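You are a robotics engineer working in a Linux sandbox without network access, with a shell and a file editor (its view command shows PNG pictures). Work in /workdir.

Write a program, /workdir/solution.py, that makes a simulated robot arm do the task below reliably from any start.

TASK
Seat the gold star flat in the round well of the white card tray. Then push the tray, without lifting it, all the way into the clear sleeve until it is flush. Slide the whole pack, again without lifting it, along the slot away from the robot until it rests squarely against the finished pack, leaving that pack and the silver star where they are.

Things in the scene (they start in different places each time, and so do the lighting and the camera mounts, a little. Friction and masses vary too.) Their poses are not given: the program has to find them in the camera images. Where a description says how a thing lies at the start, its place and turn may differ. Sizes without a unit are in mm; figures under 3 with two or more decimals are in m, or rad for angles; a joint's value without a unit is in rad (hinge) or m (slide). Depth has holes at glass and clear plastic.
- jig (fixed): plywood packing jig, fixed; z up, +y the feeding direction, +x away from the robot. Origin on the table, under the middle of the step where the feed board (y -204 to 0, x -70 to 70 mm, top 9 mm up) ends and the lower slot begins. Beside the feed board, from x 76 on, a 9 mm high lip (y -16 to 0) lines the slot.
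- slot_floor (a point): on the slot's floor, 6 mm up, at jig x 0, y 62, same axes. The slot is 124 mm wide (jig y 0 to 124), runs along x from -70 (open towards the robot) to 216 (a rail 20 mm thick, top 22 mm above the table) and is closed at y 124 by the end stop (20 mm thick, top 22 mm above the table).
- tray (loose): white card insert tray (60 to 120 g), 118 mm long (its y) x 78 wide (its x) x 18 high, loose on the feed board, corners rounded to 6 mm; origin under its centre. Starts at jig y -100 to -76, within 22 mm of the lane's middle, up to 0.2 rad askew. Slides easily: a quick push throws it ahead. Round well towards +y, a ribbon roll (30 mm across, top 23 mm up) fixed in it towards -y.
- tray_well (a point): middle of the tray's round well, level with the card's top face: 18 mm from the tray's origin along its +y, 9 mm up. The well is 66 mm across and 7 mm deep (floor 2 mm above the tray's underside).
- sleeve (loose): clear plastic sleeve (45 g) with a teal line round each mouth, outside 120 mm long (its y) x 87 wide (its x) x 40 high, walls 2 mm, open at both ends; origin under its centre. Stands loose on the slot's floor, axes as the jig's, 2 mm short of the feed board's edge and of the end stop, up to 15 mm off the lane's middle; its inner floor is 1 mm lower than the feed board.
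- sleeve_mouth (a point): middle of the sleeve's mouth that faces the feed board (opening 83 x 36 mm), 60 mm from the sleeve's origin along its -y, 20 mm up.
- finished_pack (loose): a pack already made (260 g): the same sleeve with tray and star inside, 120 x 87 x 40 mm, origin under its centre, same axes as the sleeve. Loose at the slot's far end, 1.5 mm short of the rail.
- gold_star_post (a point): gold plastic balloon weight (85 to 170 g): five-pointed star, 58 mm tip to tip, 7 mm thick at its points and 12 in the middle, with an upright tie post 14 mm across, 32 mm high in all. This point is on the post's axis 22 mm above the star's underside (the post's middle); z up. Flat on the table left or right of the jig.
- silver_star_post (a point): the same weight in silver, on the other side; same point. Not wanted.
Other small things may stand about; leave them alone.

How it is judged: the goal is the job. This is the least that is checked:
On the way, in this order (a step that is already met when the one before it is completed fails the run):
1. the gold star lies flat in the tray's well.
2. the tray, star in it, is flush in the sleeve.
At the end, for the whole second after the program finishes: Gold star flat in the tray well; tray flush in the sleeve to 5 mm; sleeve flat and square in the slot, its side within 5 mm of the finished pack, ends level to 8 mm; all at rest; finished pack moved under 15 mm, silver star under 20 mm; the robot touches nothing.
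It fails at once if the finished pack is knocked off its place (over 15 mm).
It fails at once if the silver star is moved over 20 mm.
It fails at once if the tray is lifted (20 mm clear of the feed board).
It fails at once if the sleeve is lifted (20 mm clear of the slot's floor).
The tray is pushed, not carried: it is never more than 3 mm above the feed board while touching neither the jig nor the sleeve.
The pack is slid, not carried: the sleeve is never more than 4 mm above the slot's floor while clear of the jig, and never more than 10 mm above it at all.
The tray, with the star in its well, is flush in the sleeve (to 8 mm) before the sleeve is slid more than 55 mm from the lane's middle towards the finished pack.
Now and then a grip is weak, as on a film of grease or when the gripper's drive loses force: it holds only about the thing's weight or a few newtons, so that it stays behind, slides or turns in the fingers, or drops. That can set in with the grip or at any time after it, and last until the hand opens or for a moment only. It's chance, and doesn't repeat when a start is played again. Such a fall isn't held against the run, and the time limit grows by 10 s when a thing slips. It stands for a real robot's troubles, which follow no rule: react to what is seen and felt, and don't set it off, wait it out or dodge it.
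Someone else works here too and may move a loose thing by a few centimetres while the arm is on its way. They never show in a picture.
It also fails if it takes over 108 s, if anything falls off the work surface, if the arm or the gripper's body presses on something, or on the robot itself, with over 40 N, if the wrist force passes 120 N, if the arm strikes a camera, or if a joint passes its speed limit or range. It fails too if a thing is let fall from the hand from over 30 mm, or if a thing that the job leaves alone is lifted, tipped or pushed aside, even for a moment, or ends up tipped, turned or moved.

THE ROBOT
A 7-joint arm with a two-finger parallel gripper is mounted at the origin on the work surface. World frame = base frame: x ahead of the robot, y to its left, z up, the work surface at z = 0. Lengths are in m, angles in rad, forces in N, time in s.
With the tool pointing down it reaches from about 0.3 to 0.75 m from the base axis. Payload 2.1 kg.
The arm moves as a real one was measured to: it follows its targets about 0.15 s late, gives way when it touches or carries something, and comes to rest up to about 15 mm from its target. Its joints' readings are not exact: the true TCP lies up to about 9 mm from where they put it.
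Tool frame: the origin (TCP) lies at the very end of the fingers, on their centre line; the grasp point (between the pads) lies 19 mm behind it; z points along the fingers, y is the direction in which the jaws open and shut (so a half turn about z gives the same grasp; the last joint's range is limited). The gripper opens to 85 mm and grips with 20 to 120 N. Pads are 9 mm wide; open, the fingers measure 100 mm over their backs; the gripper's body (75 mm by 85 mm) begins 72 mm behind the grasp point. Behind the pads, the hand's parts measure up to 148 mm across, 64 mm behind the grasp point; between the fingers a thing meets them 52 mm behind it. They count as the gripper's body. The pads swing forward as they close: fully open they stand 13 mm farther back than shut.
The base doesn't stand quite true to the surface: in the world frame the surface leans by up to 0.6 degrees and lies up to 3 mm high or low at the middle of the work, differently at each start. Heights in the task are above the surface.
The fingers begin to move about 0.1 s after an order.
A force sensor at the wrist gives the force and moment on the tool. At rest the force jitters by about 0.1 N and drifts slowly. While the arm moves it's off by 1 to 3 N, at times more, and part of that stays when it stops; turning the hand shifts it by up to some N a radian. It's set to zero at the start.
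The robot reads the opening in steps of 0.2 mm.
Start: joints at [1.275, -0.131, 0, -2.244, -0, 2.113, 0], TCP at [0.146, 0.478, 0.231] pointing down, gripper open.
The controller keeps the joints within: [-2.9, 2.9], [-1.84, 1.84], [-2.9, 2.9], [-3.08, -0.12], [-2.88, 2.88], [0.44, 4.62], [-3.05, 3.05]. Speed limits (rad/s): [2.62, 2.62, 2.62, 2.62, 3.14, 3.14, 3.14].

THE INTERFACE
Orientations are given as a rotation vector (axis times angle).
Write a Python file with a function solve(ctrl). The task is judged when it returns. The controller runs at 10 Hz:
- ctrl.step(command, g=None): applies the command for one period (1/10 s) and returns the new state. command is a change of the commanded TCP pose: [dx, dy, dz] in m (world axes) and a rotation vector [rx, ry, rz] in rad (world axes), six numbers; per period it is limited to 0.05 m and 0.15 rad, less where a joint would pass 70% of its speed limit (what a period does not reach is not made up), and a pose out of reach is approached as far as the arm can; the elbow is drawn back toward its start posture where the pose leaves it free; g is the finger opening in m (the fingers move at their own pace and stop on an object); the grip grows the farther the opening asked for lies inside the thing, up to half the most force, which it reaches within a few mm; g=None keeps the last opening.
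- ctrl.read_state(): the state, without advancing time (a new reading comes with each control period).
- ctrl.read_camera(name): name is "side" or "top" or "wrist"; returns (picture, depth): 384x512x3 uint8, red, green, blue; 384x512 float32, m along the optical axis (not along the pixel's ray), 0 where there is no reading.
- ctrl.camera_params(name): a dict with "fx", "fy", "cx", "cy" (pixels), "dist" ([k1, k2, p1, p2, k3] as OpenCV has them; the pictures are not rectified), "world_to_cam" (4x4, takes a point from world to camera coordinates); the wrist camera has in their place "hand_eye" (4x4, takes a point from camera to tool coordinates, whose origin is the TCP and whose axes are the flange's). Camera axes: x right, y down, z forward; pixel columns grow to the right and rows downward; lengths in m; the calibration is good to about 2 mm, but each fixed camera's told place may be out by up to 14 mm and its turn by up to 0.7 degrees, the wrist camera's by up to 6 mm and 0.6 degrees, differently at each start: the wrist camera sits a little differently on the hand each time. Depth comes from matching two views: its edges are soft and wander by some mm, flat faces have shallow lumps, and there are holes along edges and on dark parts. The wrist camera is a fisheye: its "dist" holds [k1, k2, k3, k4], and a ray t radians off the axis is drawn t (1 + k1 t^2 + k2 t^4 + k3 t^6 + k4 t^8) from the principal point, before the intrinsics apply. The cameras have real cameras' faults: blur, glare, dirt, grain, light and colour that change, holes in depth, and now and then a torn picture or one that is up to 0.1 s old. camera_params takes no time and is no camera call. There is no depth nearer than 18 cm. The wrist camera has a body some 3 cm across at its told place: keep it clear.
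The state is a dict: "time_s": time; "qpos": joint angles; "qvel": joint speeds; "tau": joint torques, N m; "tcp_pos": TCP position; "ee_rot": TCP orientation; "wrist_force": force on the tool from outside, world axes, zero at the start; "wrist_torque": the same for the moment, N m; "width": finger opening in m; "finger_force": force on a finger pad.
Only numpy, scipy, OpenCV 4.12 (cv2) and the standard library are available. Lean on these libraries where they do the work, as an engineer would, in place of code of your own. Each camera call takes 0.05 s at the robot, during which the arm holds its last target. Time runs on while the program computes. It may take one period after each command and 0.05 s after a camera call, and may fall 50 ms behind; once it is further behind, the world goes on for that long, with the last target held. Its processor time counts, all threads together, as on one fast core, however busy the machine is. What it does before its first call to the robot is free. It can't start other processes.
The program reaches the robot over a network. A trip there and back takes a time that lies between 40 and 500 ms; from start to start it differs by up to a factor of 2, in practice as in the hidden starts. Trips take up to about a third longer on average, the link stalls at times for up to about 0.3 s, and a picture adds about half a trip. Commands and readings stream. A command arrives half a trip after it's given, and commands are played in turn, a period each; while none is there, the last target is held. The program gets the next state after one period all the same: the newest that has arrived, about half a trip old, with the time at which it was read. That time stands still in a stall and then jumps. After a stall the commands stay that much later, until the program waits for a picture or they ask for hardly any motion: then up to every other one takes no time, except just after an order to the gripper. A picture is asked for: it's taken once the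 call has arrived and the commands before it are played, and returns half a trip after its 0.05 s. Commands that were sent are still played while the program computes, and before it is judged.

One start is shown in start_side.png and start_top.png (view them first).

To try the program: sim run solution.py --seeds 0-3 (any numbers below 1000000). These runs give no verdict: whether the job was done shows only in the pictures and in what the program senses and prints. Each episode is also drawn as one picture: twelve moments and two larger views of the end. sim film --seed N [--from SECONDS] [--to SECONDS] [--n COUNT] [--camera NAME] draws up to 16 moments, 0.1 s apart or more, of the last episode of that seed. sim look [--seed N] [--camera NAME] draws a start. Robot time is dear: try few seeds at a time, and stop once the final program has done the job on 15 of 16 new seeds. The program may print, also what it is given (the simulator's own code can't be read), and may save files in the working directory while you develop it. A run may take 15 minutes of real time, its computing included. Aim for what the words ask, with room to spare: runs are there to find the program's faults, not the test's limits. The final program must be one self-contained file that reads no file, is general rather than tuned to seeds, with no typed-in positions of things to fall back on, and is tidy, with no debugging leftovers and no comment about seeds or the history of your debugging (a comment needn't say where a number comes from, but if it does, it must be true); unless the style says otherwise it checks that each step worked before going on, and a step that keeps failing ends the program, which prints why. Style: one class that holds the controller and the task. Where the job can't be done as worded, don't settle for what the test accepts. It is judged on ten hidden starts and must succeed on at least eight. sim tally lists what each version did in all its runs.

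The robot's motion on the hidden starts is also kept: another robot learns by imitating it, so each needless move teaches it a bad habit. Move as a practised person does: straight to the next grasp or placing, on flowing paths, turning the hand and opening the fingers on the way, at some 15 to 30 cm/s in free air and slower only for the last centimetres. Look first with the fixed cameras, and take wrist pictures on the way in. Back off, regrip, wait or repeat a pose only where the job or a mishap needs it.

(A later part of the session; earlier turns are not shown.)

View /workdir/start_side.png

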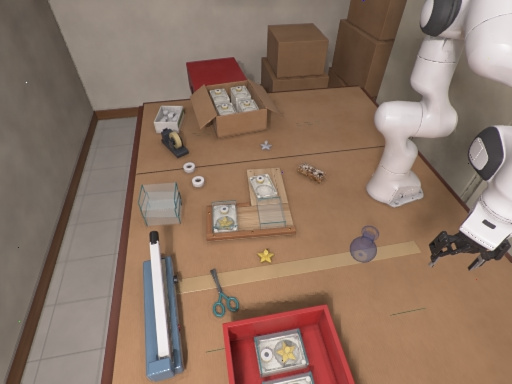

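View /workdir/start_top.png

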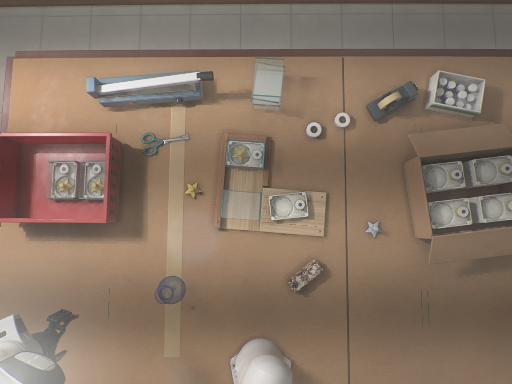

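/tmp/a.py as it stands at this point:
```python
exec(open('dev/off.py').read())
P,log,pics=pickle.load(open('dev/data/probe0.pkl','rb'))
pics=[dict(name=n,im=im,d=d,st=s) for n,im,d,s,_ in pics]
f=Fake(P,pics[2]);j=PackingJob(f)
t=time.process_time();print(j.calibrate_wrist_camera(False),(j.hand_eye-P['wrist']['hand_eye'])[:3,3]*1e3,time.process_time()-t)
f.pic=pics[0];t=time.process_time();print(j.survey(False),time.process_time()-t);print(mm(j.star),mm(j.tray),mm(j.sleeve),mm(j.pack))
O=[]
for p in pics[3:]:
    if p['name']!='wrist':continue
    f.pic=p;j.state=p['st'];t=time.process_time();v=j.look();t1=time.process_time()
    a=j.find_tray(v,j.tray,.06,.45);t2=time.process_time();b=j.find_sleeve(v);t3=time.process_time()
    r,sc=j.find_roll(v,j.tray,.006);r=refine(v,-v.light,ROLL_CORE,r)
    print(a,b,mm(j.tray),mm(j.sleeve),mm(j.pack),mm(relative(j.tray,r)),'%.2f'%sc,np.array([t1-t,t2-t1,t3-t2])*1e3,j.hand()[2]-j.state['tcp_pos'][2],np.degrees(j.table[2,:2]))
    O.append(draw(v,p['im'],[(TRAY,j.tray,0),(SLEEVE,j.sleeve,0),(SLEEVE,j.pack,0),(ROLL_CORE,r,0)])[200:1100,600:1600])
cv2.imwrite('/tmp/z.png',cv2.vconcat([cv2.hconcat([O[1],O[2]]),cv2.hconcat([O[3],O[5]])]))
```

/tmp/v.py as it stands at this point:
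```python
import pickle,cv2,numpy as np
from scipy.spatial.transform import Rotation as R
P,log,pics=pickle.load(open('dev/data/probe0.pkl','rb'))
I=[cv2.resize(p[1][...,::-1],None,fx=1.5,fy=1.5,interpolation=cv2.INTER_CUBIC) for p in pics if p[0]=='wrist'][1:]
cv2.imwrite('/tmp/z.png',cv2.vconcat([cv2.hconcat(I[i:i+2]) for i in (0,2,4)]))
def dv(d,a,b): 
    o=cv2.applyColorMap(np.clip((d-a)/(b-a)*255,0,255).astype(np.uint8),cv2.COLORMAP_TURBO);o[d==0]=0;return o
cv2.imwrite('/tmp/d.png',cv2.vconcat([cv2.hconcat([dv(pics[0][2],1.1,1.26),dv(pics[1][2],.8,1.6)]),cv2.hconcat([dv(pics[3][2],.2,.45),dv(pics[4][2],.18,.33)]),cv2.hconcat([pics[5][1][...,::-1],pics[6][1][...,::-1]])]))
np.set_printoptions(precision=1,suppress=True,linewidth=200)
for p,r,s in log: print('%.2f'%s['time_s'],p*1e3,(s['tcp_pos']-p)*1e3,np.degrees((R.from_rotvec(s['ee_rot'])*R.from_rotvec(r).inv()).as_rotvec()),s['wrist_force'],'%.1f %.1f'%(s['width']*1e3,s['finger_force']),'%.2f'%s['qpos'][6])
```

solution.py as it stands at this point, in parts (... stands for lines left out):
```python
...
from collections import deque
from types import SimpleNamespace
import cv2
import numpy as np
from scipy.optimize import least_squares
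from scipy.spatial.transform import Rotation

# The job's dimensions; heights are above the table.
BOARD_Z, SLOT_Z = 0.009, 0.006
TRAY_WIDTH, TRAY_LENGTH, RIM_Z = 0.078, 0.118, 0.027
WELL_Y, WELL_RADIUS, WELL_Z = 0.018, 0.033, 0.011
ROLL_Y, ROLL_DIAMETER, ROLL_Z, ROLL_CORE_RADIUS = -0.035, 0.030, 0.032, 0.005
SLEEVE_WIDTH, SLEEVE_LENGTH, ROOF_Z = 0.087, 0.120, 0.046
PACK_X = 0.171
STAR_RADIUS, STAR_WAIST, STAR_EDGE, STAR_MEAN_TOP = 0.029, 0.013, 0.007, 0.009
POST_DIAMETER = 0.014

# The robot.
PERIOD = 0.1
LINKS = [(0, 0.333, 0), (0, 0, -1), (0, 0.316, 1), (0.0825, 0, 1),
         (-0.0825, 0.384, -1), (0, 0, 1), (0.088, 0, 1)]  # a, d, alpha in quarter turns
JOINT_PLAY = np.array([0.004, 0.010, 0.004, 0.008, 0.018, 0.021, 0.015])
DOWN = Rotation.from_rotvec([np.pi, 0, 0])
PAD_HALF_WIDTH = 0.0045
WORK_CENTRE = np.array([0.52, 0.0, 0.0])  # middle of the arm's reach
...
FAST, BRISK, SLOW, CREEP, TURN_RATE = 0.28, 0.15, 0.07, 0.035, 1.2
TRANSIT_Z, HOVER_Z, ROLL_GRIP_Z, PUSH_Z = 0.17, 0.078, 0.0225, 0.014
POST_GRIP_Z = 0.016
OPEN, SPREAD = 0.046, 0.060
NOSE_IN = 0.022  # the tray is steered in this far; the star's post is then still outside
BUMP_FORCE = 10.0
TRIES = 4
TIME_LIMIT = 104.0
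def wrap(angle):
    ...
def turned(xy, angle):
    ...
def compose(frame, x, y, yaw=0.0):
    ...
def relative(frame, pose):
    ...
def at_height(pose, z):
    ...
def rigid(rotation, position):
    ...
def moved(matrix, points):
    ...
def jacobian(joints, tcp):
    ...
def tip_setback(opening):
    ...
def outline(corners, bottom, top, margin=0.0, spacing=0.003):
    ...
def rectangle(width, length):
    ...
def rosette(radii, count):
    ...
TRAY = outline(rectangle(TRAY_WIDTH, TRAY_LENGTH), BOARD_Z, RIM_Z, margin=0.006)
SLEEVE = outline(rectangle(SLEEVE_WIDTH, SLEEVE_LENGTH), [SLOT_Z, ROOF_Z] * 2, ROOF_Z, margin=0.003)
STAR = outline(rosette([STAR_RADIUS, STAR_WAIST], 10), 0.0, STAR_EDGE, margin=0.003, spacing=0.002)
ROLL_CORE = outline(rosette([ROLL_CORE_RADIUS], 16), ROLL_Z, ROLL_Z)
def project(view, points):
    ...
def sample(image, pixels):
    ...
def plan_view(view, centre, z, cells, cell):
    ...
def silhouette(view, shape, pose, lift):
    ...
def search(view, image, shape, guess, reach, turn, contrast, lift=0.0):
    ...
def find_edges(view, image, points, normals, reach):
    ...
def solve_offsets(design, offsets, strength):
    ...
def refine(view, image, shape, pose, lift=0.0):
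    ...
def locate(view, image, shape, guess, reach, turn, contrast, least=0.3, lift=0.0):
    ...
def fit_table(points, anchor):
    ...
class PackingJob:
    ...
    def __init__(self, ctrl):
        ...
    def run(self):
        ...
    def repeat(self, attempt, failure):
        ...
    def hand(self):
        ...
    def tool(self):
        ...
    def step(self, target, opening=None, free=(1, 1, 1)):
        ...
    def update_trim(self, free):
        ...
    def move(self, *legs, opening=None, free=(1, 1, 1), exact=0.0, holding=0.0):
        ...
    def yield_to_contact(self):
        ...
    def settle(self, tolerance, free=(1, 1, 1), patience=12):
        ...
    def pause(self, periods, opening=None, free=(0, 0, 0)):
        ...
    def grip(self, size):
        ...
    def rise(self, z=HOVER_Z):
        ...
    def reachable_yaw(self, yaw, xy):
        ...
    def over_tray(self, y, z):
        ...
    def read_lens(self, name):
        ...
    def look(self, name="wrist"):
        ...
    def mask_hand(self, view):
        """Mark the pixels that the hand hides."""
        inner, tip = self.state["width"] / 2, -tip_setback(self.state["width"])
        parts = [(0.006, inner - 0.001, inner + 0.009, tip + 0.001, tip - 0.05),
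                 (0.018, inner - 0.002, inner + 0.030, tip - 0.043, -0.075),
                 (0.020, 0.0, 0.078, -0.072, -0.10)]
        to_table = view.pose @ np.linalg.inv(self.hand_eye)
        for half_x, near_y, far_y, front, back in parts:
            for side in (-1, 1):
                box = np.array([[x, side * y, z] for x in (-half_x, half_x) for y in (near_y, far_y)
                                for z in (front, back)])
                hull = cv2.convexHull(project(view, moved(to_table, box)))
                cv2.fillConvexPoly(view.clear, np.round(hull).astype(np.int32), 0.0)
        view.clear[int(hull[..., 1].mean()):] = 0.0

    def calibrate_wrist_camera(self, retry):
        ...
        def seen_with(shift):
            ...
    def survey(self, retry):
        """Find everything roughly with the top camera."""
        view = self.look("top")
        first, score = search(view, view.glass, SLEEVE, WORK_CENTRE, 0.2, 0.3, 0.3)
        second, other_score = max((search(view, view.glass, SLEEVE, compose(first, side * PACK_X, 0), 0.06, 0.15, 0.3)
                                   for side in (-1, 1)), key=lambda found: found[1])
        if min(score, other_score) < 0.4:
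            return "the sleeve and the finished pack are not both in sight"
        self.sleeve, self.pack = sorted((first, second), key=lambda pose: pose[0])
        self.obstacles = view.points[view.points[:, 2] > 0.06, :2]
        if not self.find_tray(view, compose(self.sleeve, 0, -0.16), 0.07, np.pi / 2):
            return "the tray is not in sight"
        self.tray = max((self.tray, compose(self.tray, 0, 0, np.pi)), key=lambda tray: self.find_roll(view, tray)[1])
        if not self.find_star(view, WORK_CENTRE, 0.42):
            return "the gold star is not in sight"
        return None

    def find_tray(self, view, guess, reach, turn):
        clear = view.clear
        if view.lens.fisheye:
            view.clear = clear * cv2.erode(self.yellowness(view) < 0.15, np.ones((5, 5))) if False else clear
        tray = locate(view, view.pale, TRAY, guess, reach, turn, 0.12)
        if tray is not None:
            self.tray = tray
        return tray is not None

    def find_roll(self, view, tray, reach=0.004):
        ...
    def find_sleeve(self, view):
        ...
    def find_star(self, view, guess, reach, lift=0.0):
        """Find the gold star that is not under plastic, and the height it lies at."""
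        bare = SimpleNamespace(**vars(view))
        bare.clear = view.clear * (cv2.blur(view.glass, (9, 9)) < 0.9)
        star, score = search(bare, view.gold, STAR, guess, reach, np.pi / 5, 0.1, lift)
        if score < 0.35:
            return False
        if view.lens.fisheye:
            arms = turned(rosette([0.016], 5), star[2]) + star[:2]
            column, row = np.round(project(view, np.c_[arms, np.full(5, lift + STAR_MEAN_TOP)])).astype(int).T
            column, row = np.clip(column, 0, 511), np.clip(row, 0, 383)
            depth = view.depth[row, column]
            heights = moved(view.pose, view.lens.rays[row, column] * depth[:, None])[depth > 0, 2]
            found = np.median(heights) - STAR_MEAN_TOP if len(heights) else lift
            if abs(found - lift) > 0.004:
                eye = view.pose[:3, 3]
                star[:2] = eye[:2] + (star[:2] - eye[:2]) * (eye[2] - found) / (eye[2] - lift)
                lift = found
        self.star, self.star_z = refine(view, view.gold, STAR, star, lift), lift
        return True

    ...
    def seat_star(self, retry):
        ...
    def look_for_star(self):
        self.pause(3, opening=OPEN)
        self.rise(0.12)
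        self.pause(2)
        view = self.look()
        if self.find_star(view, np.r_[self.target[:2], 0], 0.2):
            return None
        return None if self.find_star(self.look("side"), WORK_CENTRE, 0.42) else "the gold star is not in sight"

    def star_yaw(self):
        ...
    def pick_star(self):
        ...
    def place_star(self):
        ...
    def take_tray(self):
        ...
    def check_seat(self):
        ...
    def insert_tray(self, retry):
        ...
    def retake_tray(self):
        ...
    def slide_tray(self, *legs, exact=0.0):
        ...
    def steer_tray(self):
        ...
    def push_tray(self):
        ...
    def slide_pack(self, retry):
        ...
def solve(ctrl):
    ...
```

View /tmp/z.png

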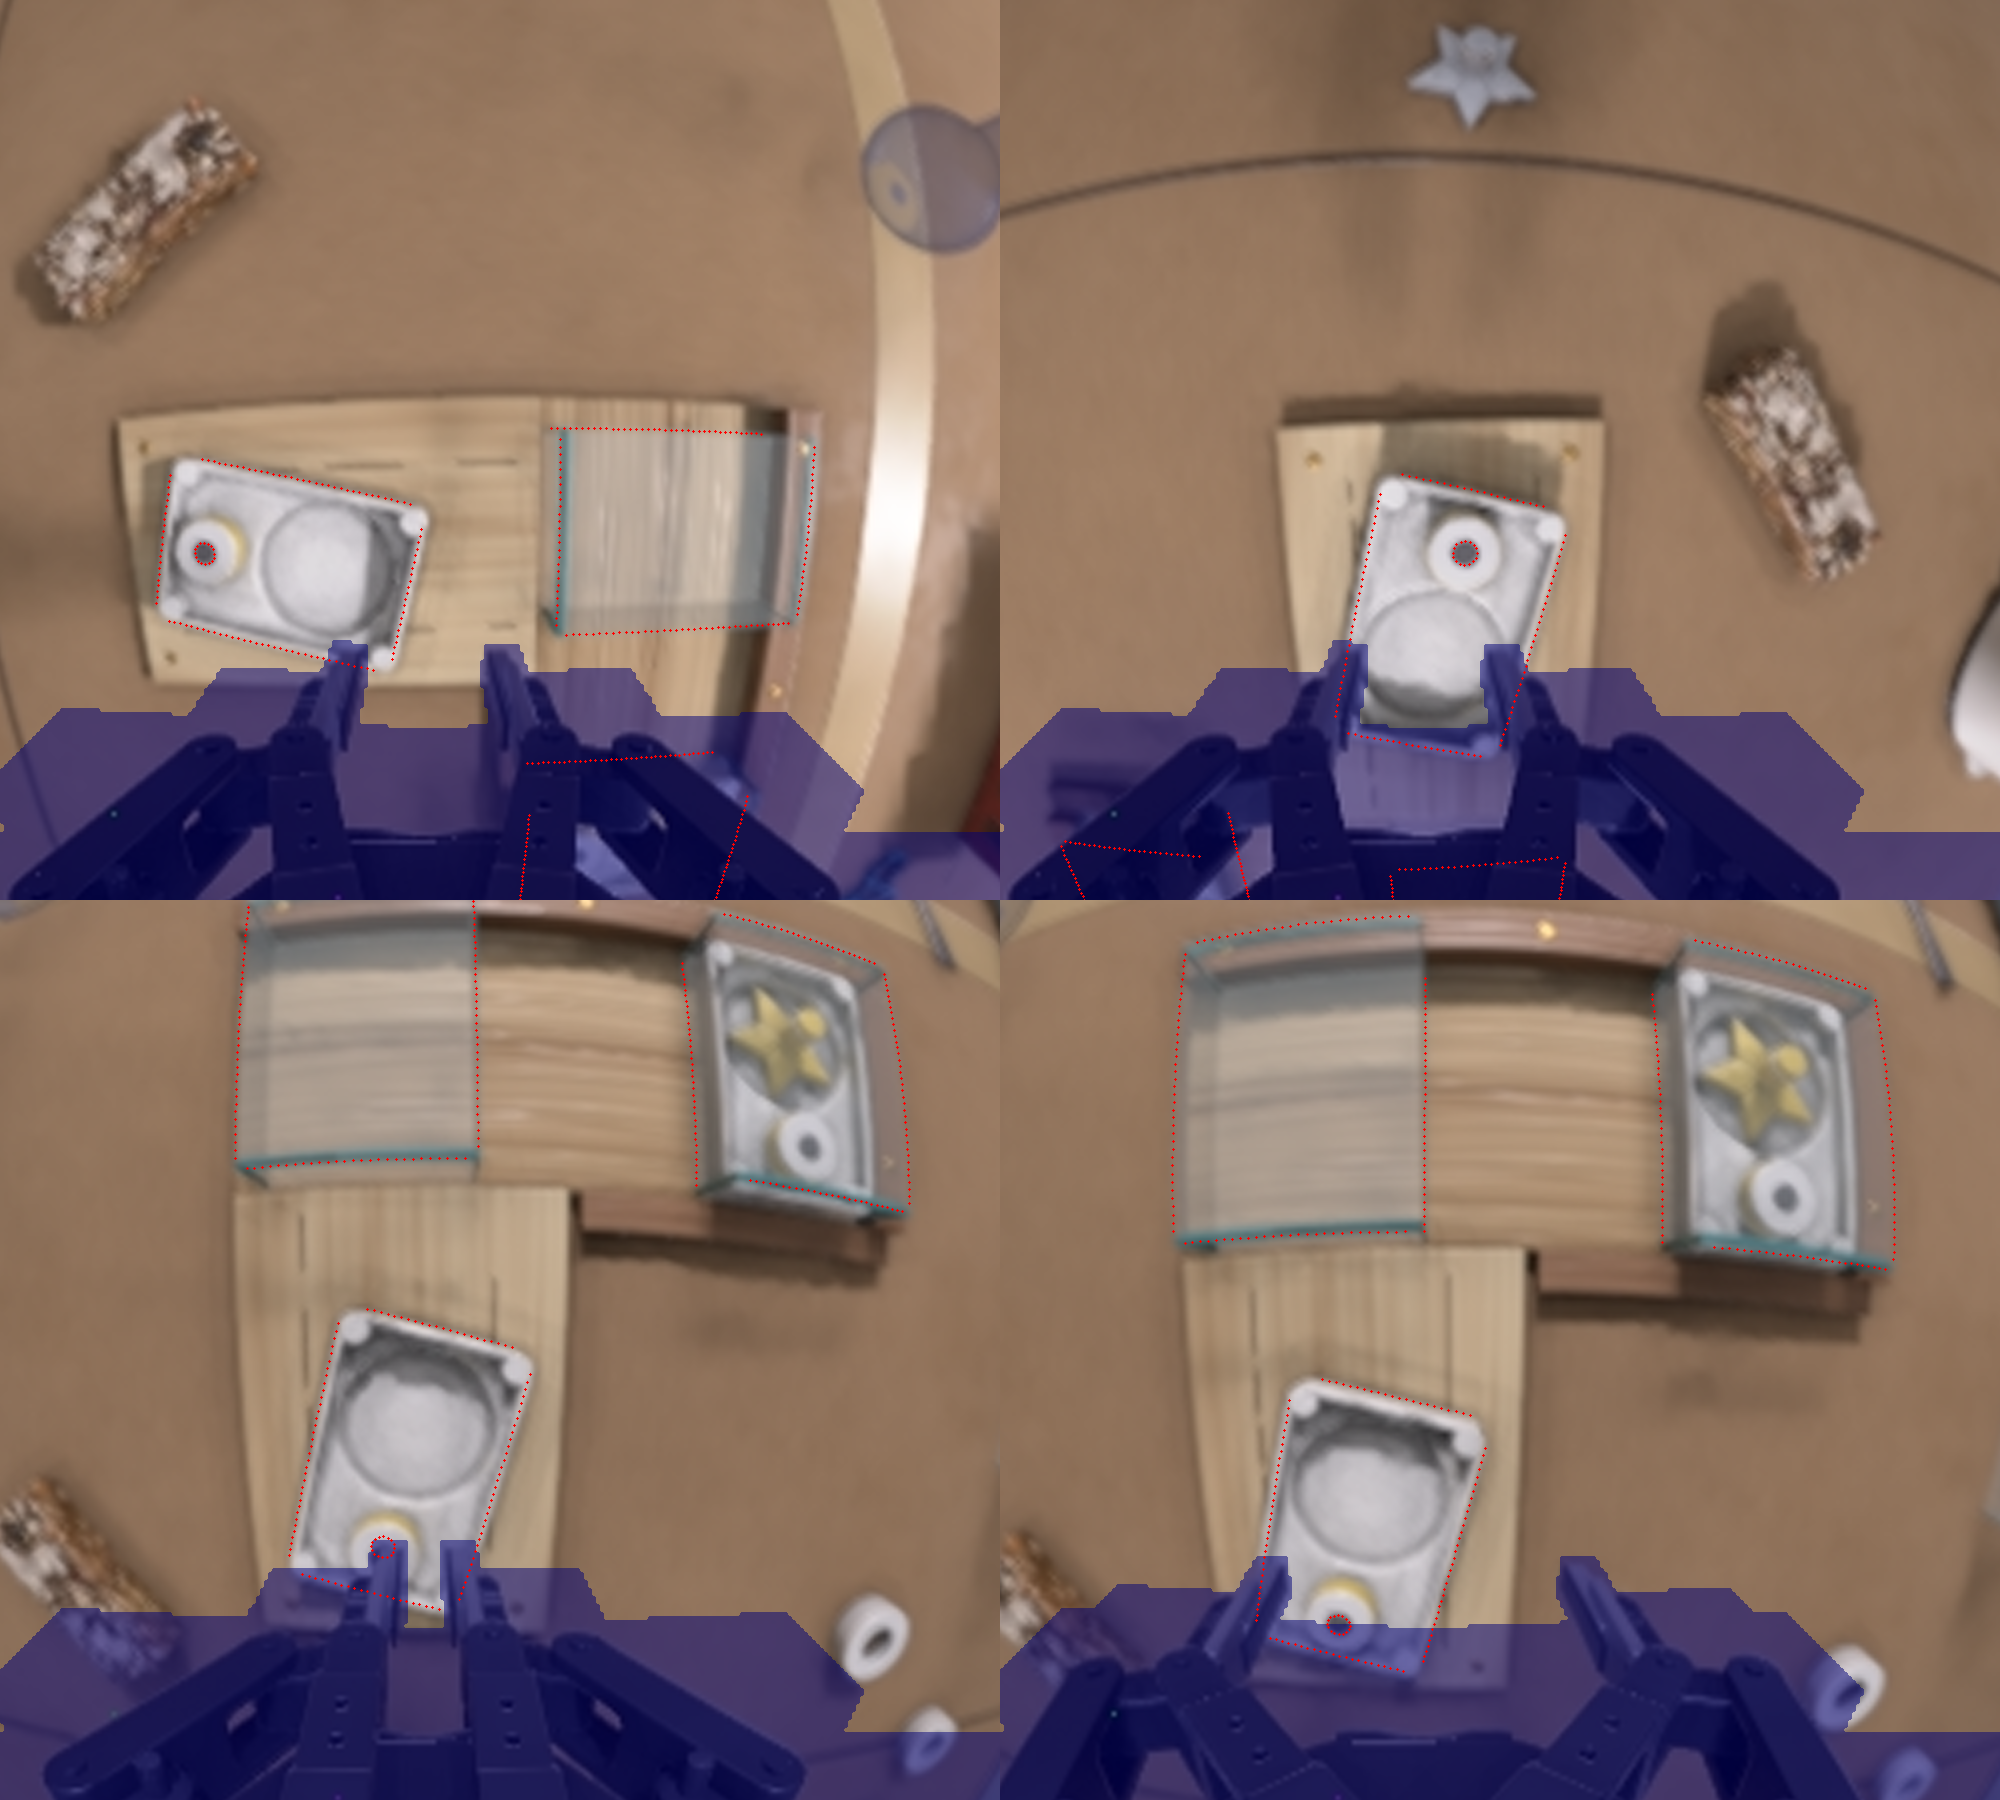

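```bash
cd /workdir; sed -i 's/ROLL_CORE_RADIUS = -0.035/ROLL_CORE_RADIUS = -0.036/' solution.py; cat > dev/looks.py <<'E'
exec(open('dev/off.py').read())
P,log,pics=pickle.load(open('dev/data/probe0.pkl','rb'))
pics=[dict(name=n,im=im,d=d,st=s) for n,im,d,s,_ in pics]
f=Fake(P,pics[0]);j=PackingJob(f)
O=[]
for seed,i in [(s,s) for s in range(1,7)]+[(s,s+2) for s in range(7,55)]:
    im=cv2.imread(f'pics/look_{i}.png')[...,::-1].copy()
    f.pic=dict(pics[0],im=im);v=j.look('top')
    # no depth in these pictures: stand in for the holes by colour
    c=[]
    pl=v.pale
    tray,ts=search(v,v.pale,TRAY,np.array([.44,-.09,0]),.09,np.pi/2,.12);tray=refine(v,v.pale,TRAY,tray)
    sc=[j.find_roll(v,compose(tray,0,0,a))[1] for a in(0,np.pi)]
    tray=compose(tray,0,0,np.pi*np.argmax(sc))
    pack,_=search(v,v.pale,SLEEVE,np.array([.62,.08,0]),.1,.2,.12)
    cv2.fillConvexPoly(v.clear,cv2.convexHull(project(v,silhouette(v,SLEEVE,pack,0)[0])).astype(np.int32),0.);v.clear[:,:108]=0
    star,ss=search(v,v.gold,STAR,WORK_CENTRE,.42,np.pi/5,.1)
    cl=v.clear.copy();u=project(v,np.r_[star[:2],0][None])[0];cv2.circle(v.clear,(int(u[0]),int(u[1])),14,0.,-1)
    s2=search(v,v.gold,STAR,WORK_CENTRE,.42,np.pi/5,.1)[1];v.clear[:]=1
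    print(seed,'tray %.2f roll %.2f %.2f star %.2f next %.2f'%(ts,max(sc),min(sc),ss,s2),mm(tray),mm(star))
    O.append(cv2.resize(draw(v,im,[(TRAY,tray,0),(STAR,star,0),(ROLL_CORE,compose(tray,0,ROLL_Y),0)],k=2)[300:520,220:800],None,fx=.68,fy=.68,interpolation=cv2.INTER_AREA))
cv2.imwrite('/tmp/z.png',cv2.vconcat([cv2.hconcat(O[i:i+5]) for i in range(0,50,5)]))
E
python3 dev/looks.py
```

View /tmp/z.png

```text
1 tray 0.90 roll 0.95 0.00 star 0.74 next 0.42 [510.4 -74.1   7.5] [ 568. -306.    0.]
2 tray 0.93 roll 0.95 0.00 star 0.74 next 0.48 [ 430.2 -151.    -2.8] [ 529. -330.  -24.]
3 tray 0.92 roll 0.95 0.00 star 0.68 next 0.41 [439.6 -75.2 -13.1] [388. 414.  12.]
4 tray 0.94 roll 0.95 0.03 star 0.75 next 0.42 [438.6 -68.9  -8.4] [ 394. -276.   12.]
5 tray 0.91 roll 0.93 0.00 star 0.70 next 0.35 [ 470.5 -153.5    4.3] [352. 402.   0.]
6 tray 0.91 roll 0.94 0.00 star 0.66 next 0.48 [ 423.5 -126.8   85.1] [370. 297. -12.]
7 tray 0.94 roll 0.95 0.00 star 0.66 next 0.42 [ 460.7 -134.7   -2.6] [409. 291. -24.]
8 tray 0.59 roll 0.41 0.00 star 0.74 next 0.29 [456.1 -12.9  -0.6] [ 544. -231.    0.]
9 tray 0.91 roll 0.94 0.00 star 0.75 next 0.40 [463.3 -12.4  15.7] [ 385. -348.    0.]
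10 tray 0.88 roll 0.95 0.00 star 0.69 next 0.41 [526.2 -48.4 -22.1] [409. 288.   0.]
11 tray 0.88 roll 0.86 0.00 star 0.59 next 0.37 [477.1  -5.  178.5] [343. 255. -24.]
12 tray 0.92 roll 0.94 0.00 star 0.75 next 0.34 [ 455.8 -105.9   -9.6] [355. 405.  24.]
13 tray 0.89 roll 0.96 0.00 star 0.74 next 0.43 [501.6 -68.8 168. ] [ 559. -279.   12.]
14 tray 0.89 roll 0.94 0.00 star 0.73 next 0.34 [517.4 -57.4   5.4] [ 547. -249.  -12.]
15 tray 0.92 roll 0.95 0.00 star 0.67 next 0.38 [417.4 -37.7 160.5] [445. 300. -36.]
16 tray 0.90 roll 0.96 0.00 star 0.74 next 0.37 [ 467.4 -175.    11.5] [ 601. -318.  -24.]
17 tray 0.92 roll 0.94 0.00 star 0.67 next 0.43 [ 413.6 -137.1   17.7] [496. 336.  24.]
18 tray 0.66 roll 0.00 0.00 star 0.72 next 0.41 [485.1 -15.9  -5.4] [415. 396.  12.]
19 tray 0.92 roll 0.94 0.00 star 0.64 next 0.40 [ 399.  -121.7   -1.4] [517. 342.  24.]
20 tray 0.53 roll 0.20 0.02 star 0.72 next 0.42 [448.4 -25.7 184. ] [ 529. -366.   24.]
21 tray 0.43 roll 0.27 0.00 star 0.72 next 0.31 [435.  -11.1 266.8] [ 484. -357.    0.]
22 tray 0.91 roll 0.94 0.00 star 0.70 next 0.37 [ 479.9 -117.2    5.6] [ 508. -306.  -12.]
23 tray 0.92 roll 0.95 0.00 star 0.74 next 0.39 [418.7 -57.9  -7.6] [460. 399. -24.]
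24 tray 0.60 roll 0.94 0.00 star 0.75 next 0.39 [ 510.8 -189.   190.4] [ 376. -273.   12.]
25 tray 0.87 roll 0.95 0.00 star 0.70 next 0.39 [494.4  -7.9  -3.3] [ 373. -243.  -36.]
26 tray 0.65 roll 0.06 0.00 star 0.69 next 0.35 [429.6 -35.8   1.8] [493. 351.  12.]
27 tray 0.92 roll 0.95 0.00 star 0.70 next 0.46 [510.2  -2.   -5.5] [445. 336. -24.]
28 tray 0.55 roll 0.49 0.03 star 0.73 next 0.32 [417.5   7.2 168.3] [ 523. -306.   12.]
29 tray 0.47 roll 0.51 0.00 star 0.72 next 0.41 [436.9   1.1  -9.8] [ 388. -294.  -12.]
30 tray 0.68 roll 0.96 0.00 star 0.68 next 0.39 [427.3   8.7   9.1] [ 346. -255.   24.]
31 tray 0.93 roll 0.93 0.32 star 0.69 next 0.40 [ 498.4 -178.4  193.2] [448. 291.  24.]
32 tray 0.45 roll 0.18 0.00 star 0.63 next 0.39 [434.8  -3.4   3.4] [523. 396. -12.]
33 tray 0.57 roll 0.57 0.23 star 0.75 next 0.22 [450.6  -6.1  -4.4] [ 469. -318.   24.]
34 tray 0.93 roll 0.93 0.00 star 0.66 next 0.38 [436.6 -54.  174. ] [442. 342. -24.]
35 tray 0.91 roll 0.94 0.00 star 0.68 next 0.39 [ 505.1 -150.    -0.6] [481. 279. -24.]
36 tray 0.92 roll 0.95 0.03 star 0.75 next 0.39 [ 431.8 -111.2  168.6] [ 457. -327.    0.]
37 tray 0.92 roll 0.95 0.00 star 0.71 next 0.42 [ 399.3 -113.9   -0.8] [ 433. -288.    0.]
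38 tray 0.92 roll 0.94 0.00 star 0.63 next 0.39 [ 519.5 -153.3    1.7] [577. 339.  12.]
39 tray 0.35 roll 0.17 0.00 star 0.61 next 0.24 [440.7   6.2 166.1] [ 427. -231.   24.]
40 tray 0.94 roll 0.94 0.00 star 0.67 next 0.44 [ 439.2 -116.3   -9.1] [322. 369. -24.]
41 tray 0.38 roll 0.18 0.00 star 0.73 next 0.37 [ 532.3 -133.8  -88.7] [ 346. -348.   24.]
42 tray 0.91 roll 0.96 0.00 star 0.71 next 0.36 [424.5  -5.  -10.7] [ 529. -333.  -24.]
43 tray 0.92 roll 0.95 0.00 star 0.66 next 0.40 [422.5 -79.7  -6. ] [418. 357.  24.]
44 tray 0.67 roll 0.95 0.02 star 0.71 next 0.39 [484.8   9.1  -1.9] [ 448. -411.  -24.]
45 tray 0.50 roll 0.00 0.00 star 0.69 next 0.42 [407.5 -33.5 -84.6] [ 394. -318.  -36.]
46 tray 0.93 roll 0.93 0.00 star 0.66 next 0.44 [476.6 -96.5  12.8] [352. 333.  24.]
47 tray 0.91 roll 0.92 0.00 star 0.68 next 0.39 [ 477.8 -155.9   -2.6] [553. 243.  12.]
48 tray 0.93 roll 0.92 0.00 star 0.72 next 0.39 [ 435.2 -107.9    1.7] [502. 378.  12.]
49 tray 0.94 roll 0.94 0.06 star 0.68 next 0.42 [457.8 -88.6   6. ] [430. 297. -12.]
50 tray 0.54 roll 0.23 0.06 star 0.75 next 0.38 [515.9 -12.3 189.4] [ 403. -348.  -24.]
51 tray 0.54 roll 0.12 0.00 star 0.72 next 0.43 [464.7   0.2   7.9] [ 517. -201.  -12.]
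52 tray 0.89 roll 0.95 0.00 star 0.66 next 0.30 [496.5 -72.5 167.2] [349. 297. -36.]
53 tray 0.93 roll 0.93 0.00 star 0.66 next 0.37 [472.7 -14.1  15.6] [565. 306.  12.]
54 tray 0.92 roll 0.92 0.00 star 0.70 next 0.43 [484.4 -66.6  -0.2] [415. 330. -12.]
```

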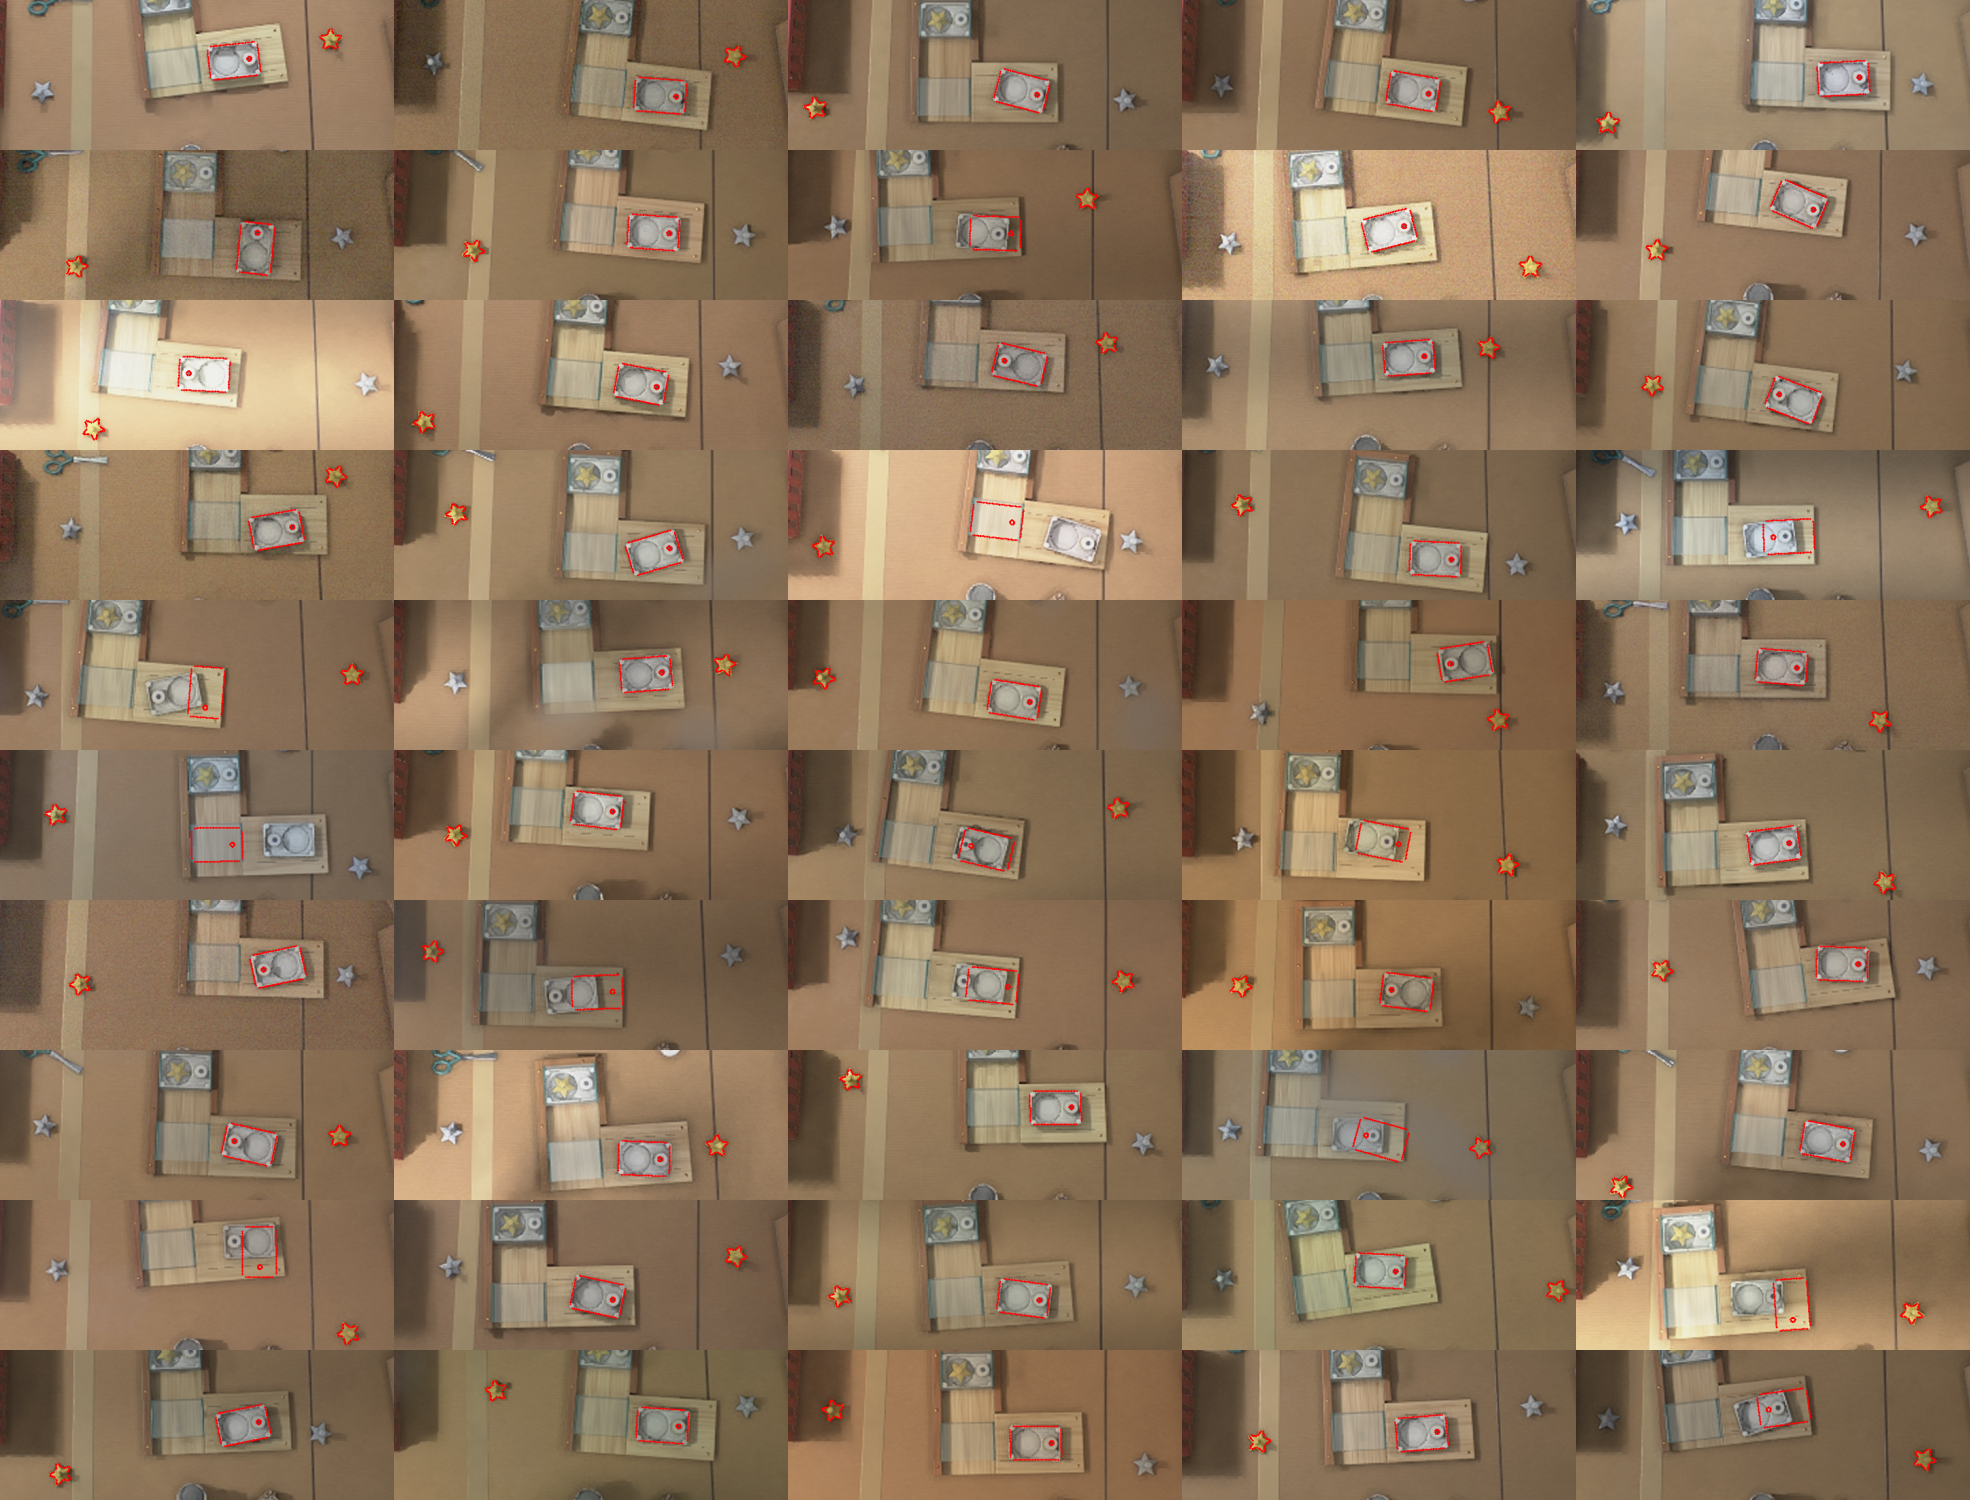

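```bash
cd /workdir; python3 - <<'E'
s=open('solution.py').read()
s=s.replace("WORK_CENTRE, 0.2, 0.3, 0.3)","WORK_CENTRE, 0.26, 0.3, 0.3)").replace("WORK_CENTRE, 0.42","WORK_CENTRE, 0.48")
s=s.replace('''        clear = view.clear
        if view.lens.fisheye:
            view.clear = clear * cv2.erode(self.yellowness(view) < 0.15, np.ones((5, 5))) if False else clear
''','')
s=s.replace("(0.020, 0.0, 0.078, -0.072, -0.10)]","(0.018, inner + 0.01, 0.078, -0.072, -0.10)]")
open('solution.py','w').write(s)
s=open('dev/looks.py').read()
s=s.replace("np.array([.44,-.09,0]),.09","np.array([.42,-.07,0]),.14").replace("WORK_CENTRE,.42","WORK_CENTRE,.48")
open('dev/looks.py','w').write(s)
E
python3 dev/looks.py | awk '$3<0.85||$5<0.85||$8<0.64||$10>0.45'; python3 dev/mk.py; sim run dev/rec.py --seeds 3
```

```text
2 tray 0.93 roll 0.94 0.00 star 0.74 next 0.48 [ 430.2 -150.9   -2.8] [ 529. -330.  -24.]
6 tray 0.91 roll 0.94 0.00 star 0.66 next 0.50 [ 423.3 -126.6   85. ] [370. 297. -12.]
11 tray 0.89 roll 0.86 0.00 star 0.59 next 0.37 [477.   -5.1 178.6] [343. 255. -24.]
27 tray 0.92 roll 0.95 0.00 star 0.70 next 0.46 [510.3  -2.1  -5.4] [445. 336. -24.]
32 tray 0.88 roll 0.92 0.00 star 0.63 next 0.39 [428.8  55.4 186.8] [523. 396. -12.]
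38 tray 0.91 roll 0.94 0.00 star 0.63 next 0.39 [ 519.5 -153.2    1.9] [577. 339.  12.]
39 tray 0.82 roll 0.92 0.00 star 0.61 next 0.39 [450.1  60.3  -1.1] [ 427. -231.   24.]
seed 3: ran (34.61 s, 0.68 s of it while the program computed)
  peaks (forces smoothed over 0.04 s; joint_speed as a share of its limit): {'wrist_N': 11.73, 'joint_speed': 0.3}; upsets: ['gold_star was moved 25 mm at 1.7 s']
  printed:
    15.3 s: the star is not in the tray
    20.6 s: the fingers missed the star's post
    26.4 s: the fingers missed the star's post
    33.0 s: the fingers missed the star's post
    Stopped: the gold star could not be seated in the well
    run 0 cpu [0.02, 0.17, 0.03, 0.08, 0.1, 0.09, 0.03, 0.08, 0.03, 0.08, 0.04] delay 0.49 handeye [2.8 1.6 5.4]
seed 3 drawn, picture: /workdir/pics/film_2_3.png
1 run
```

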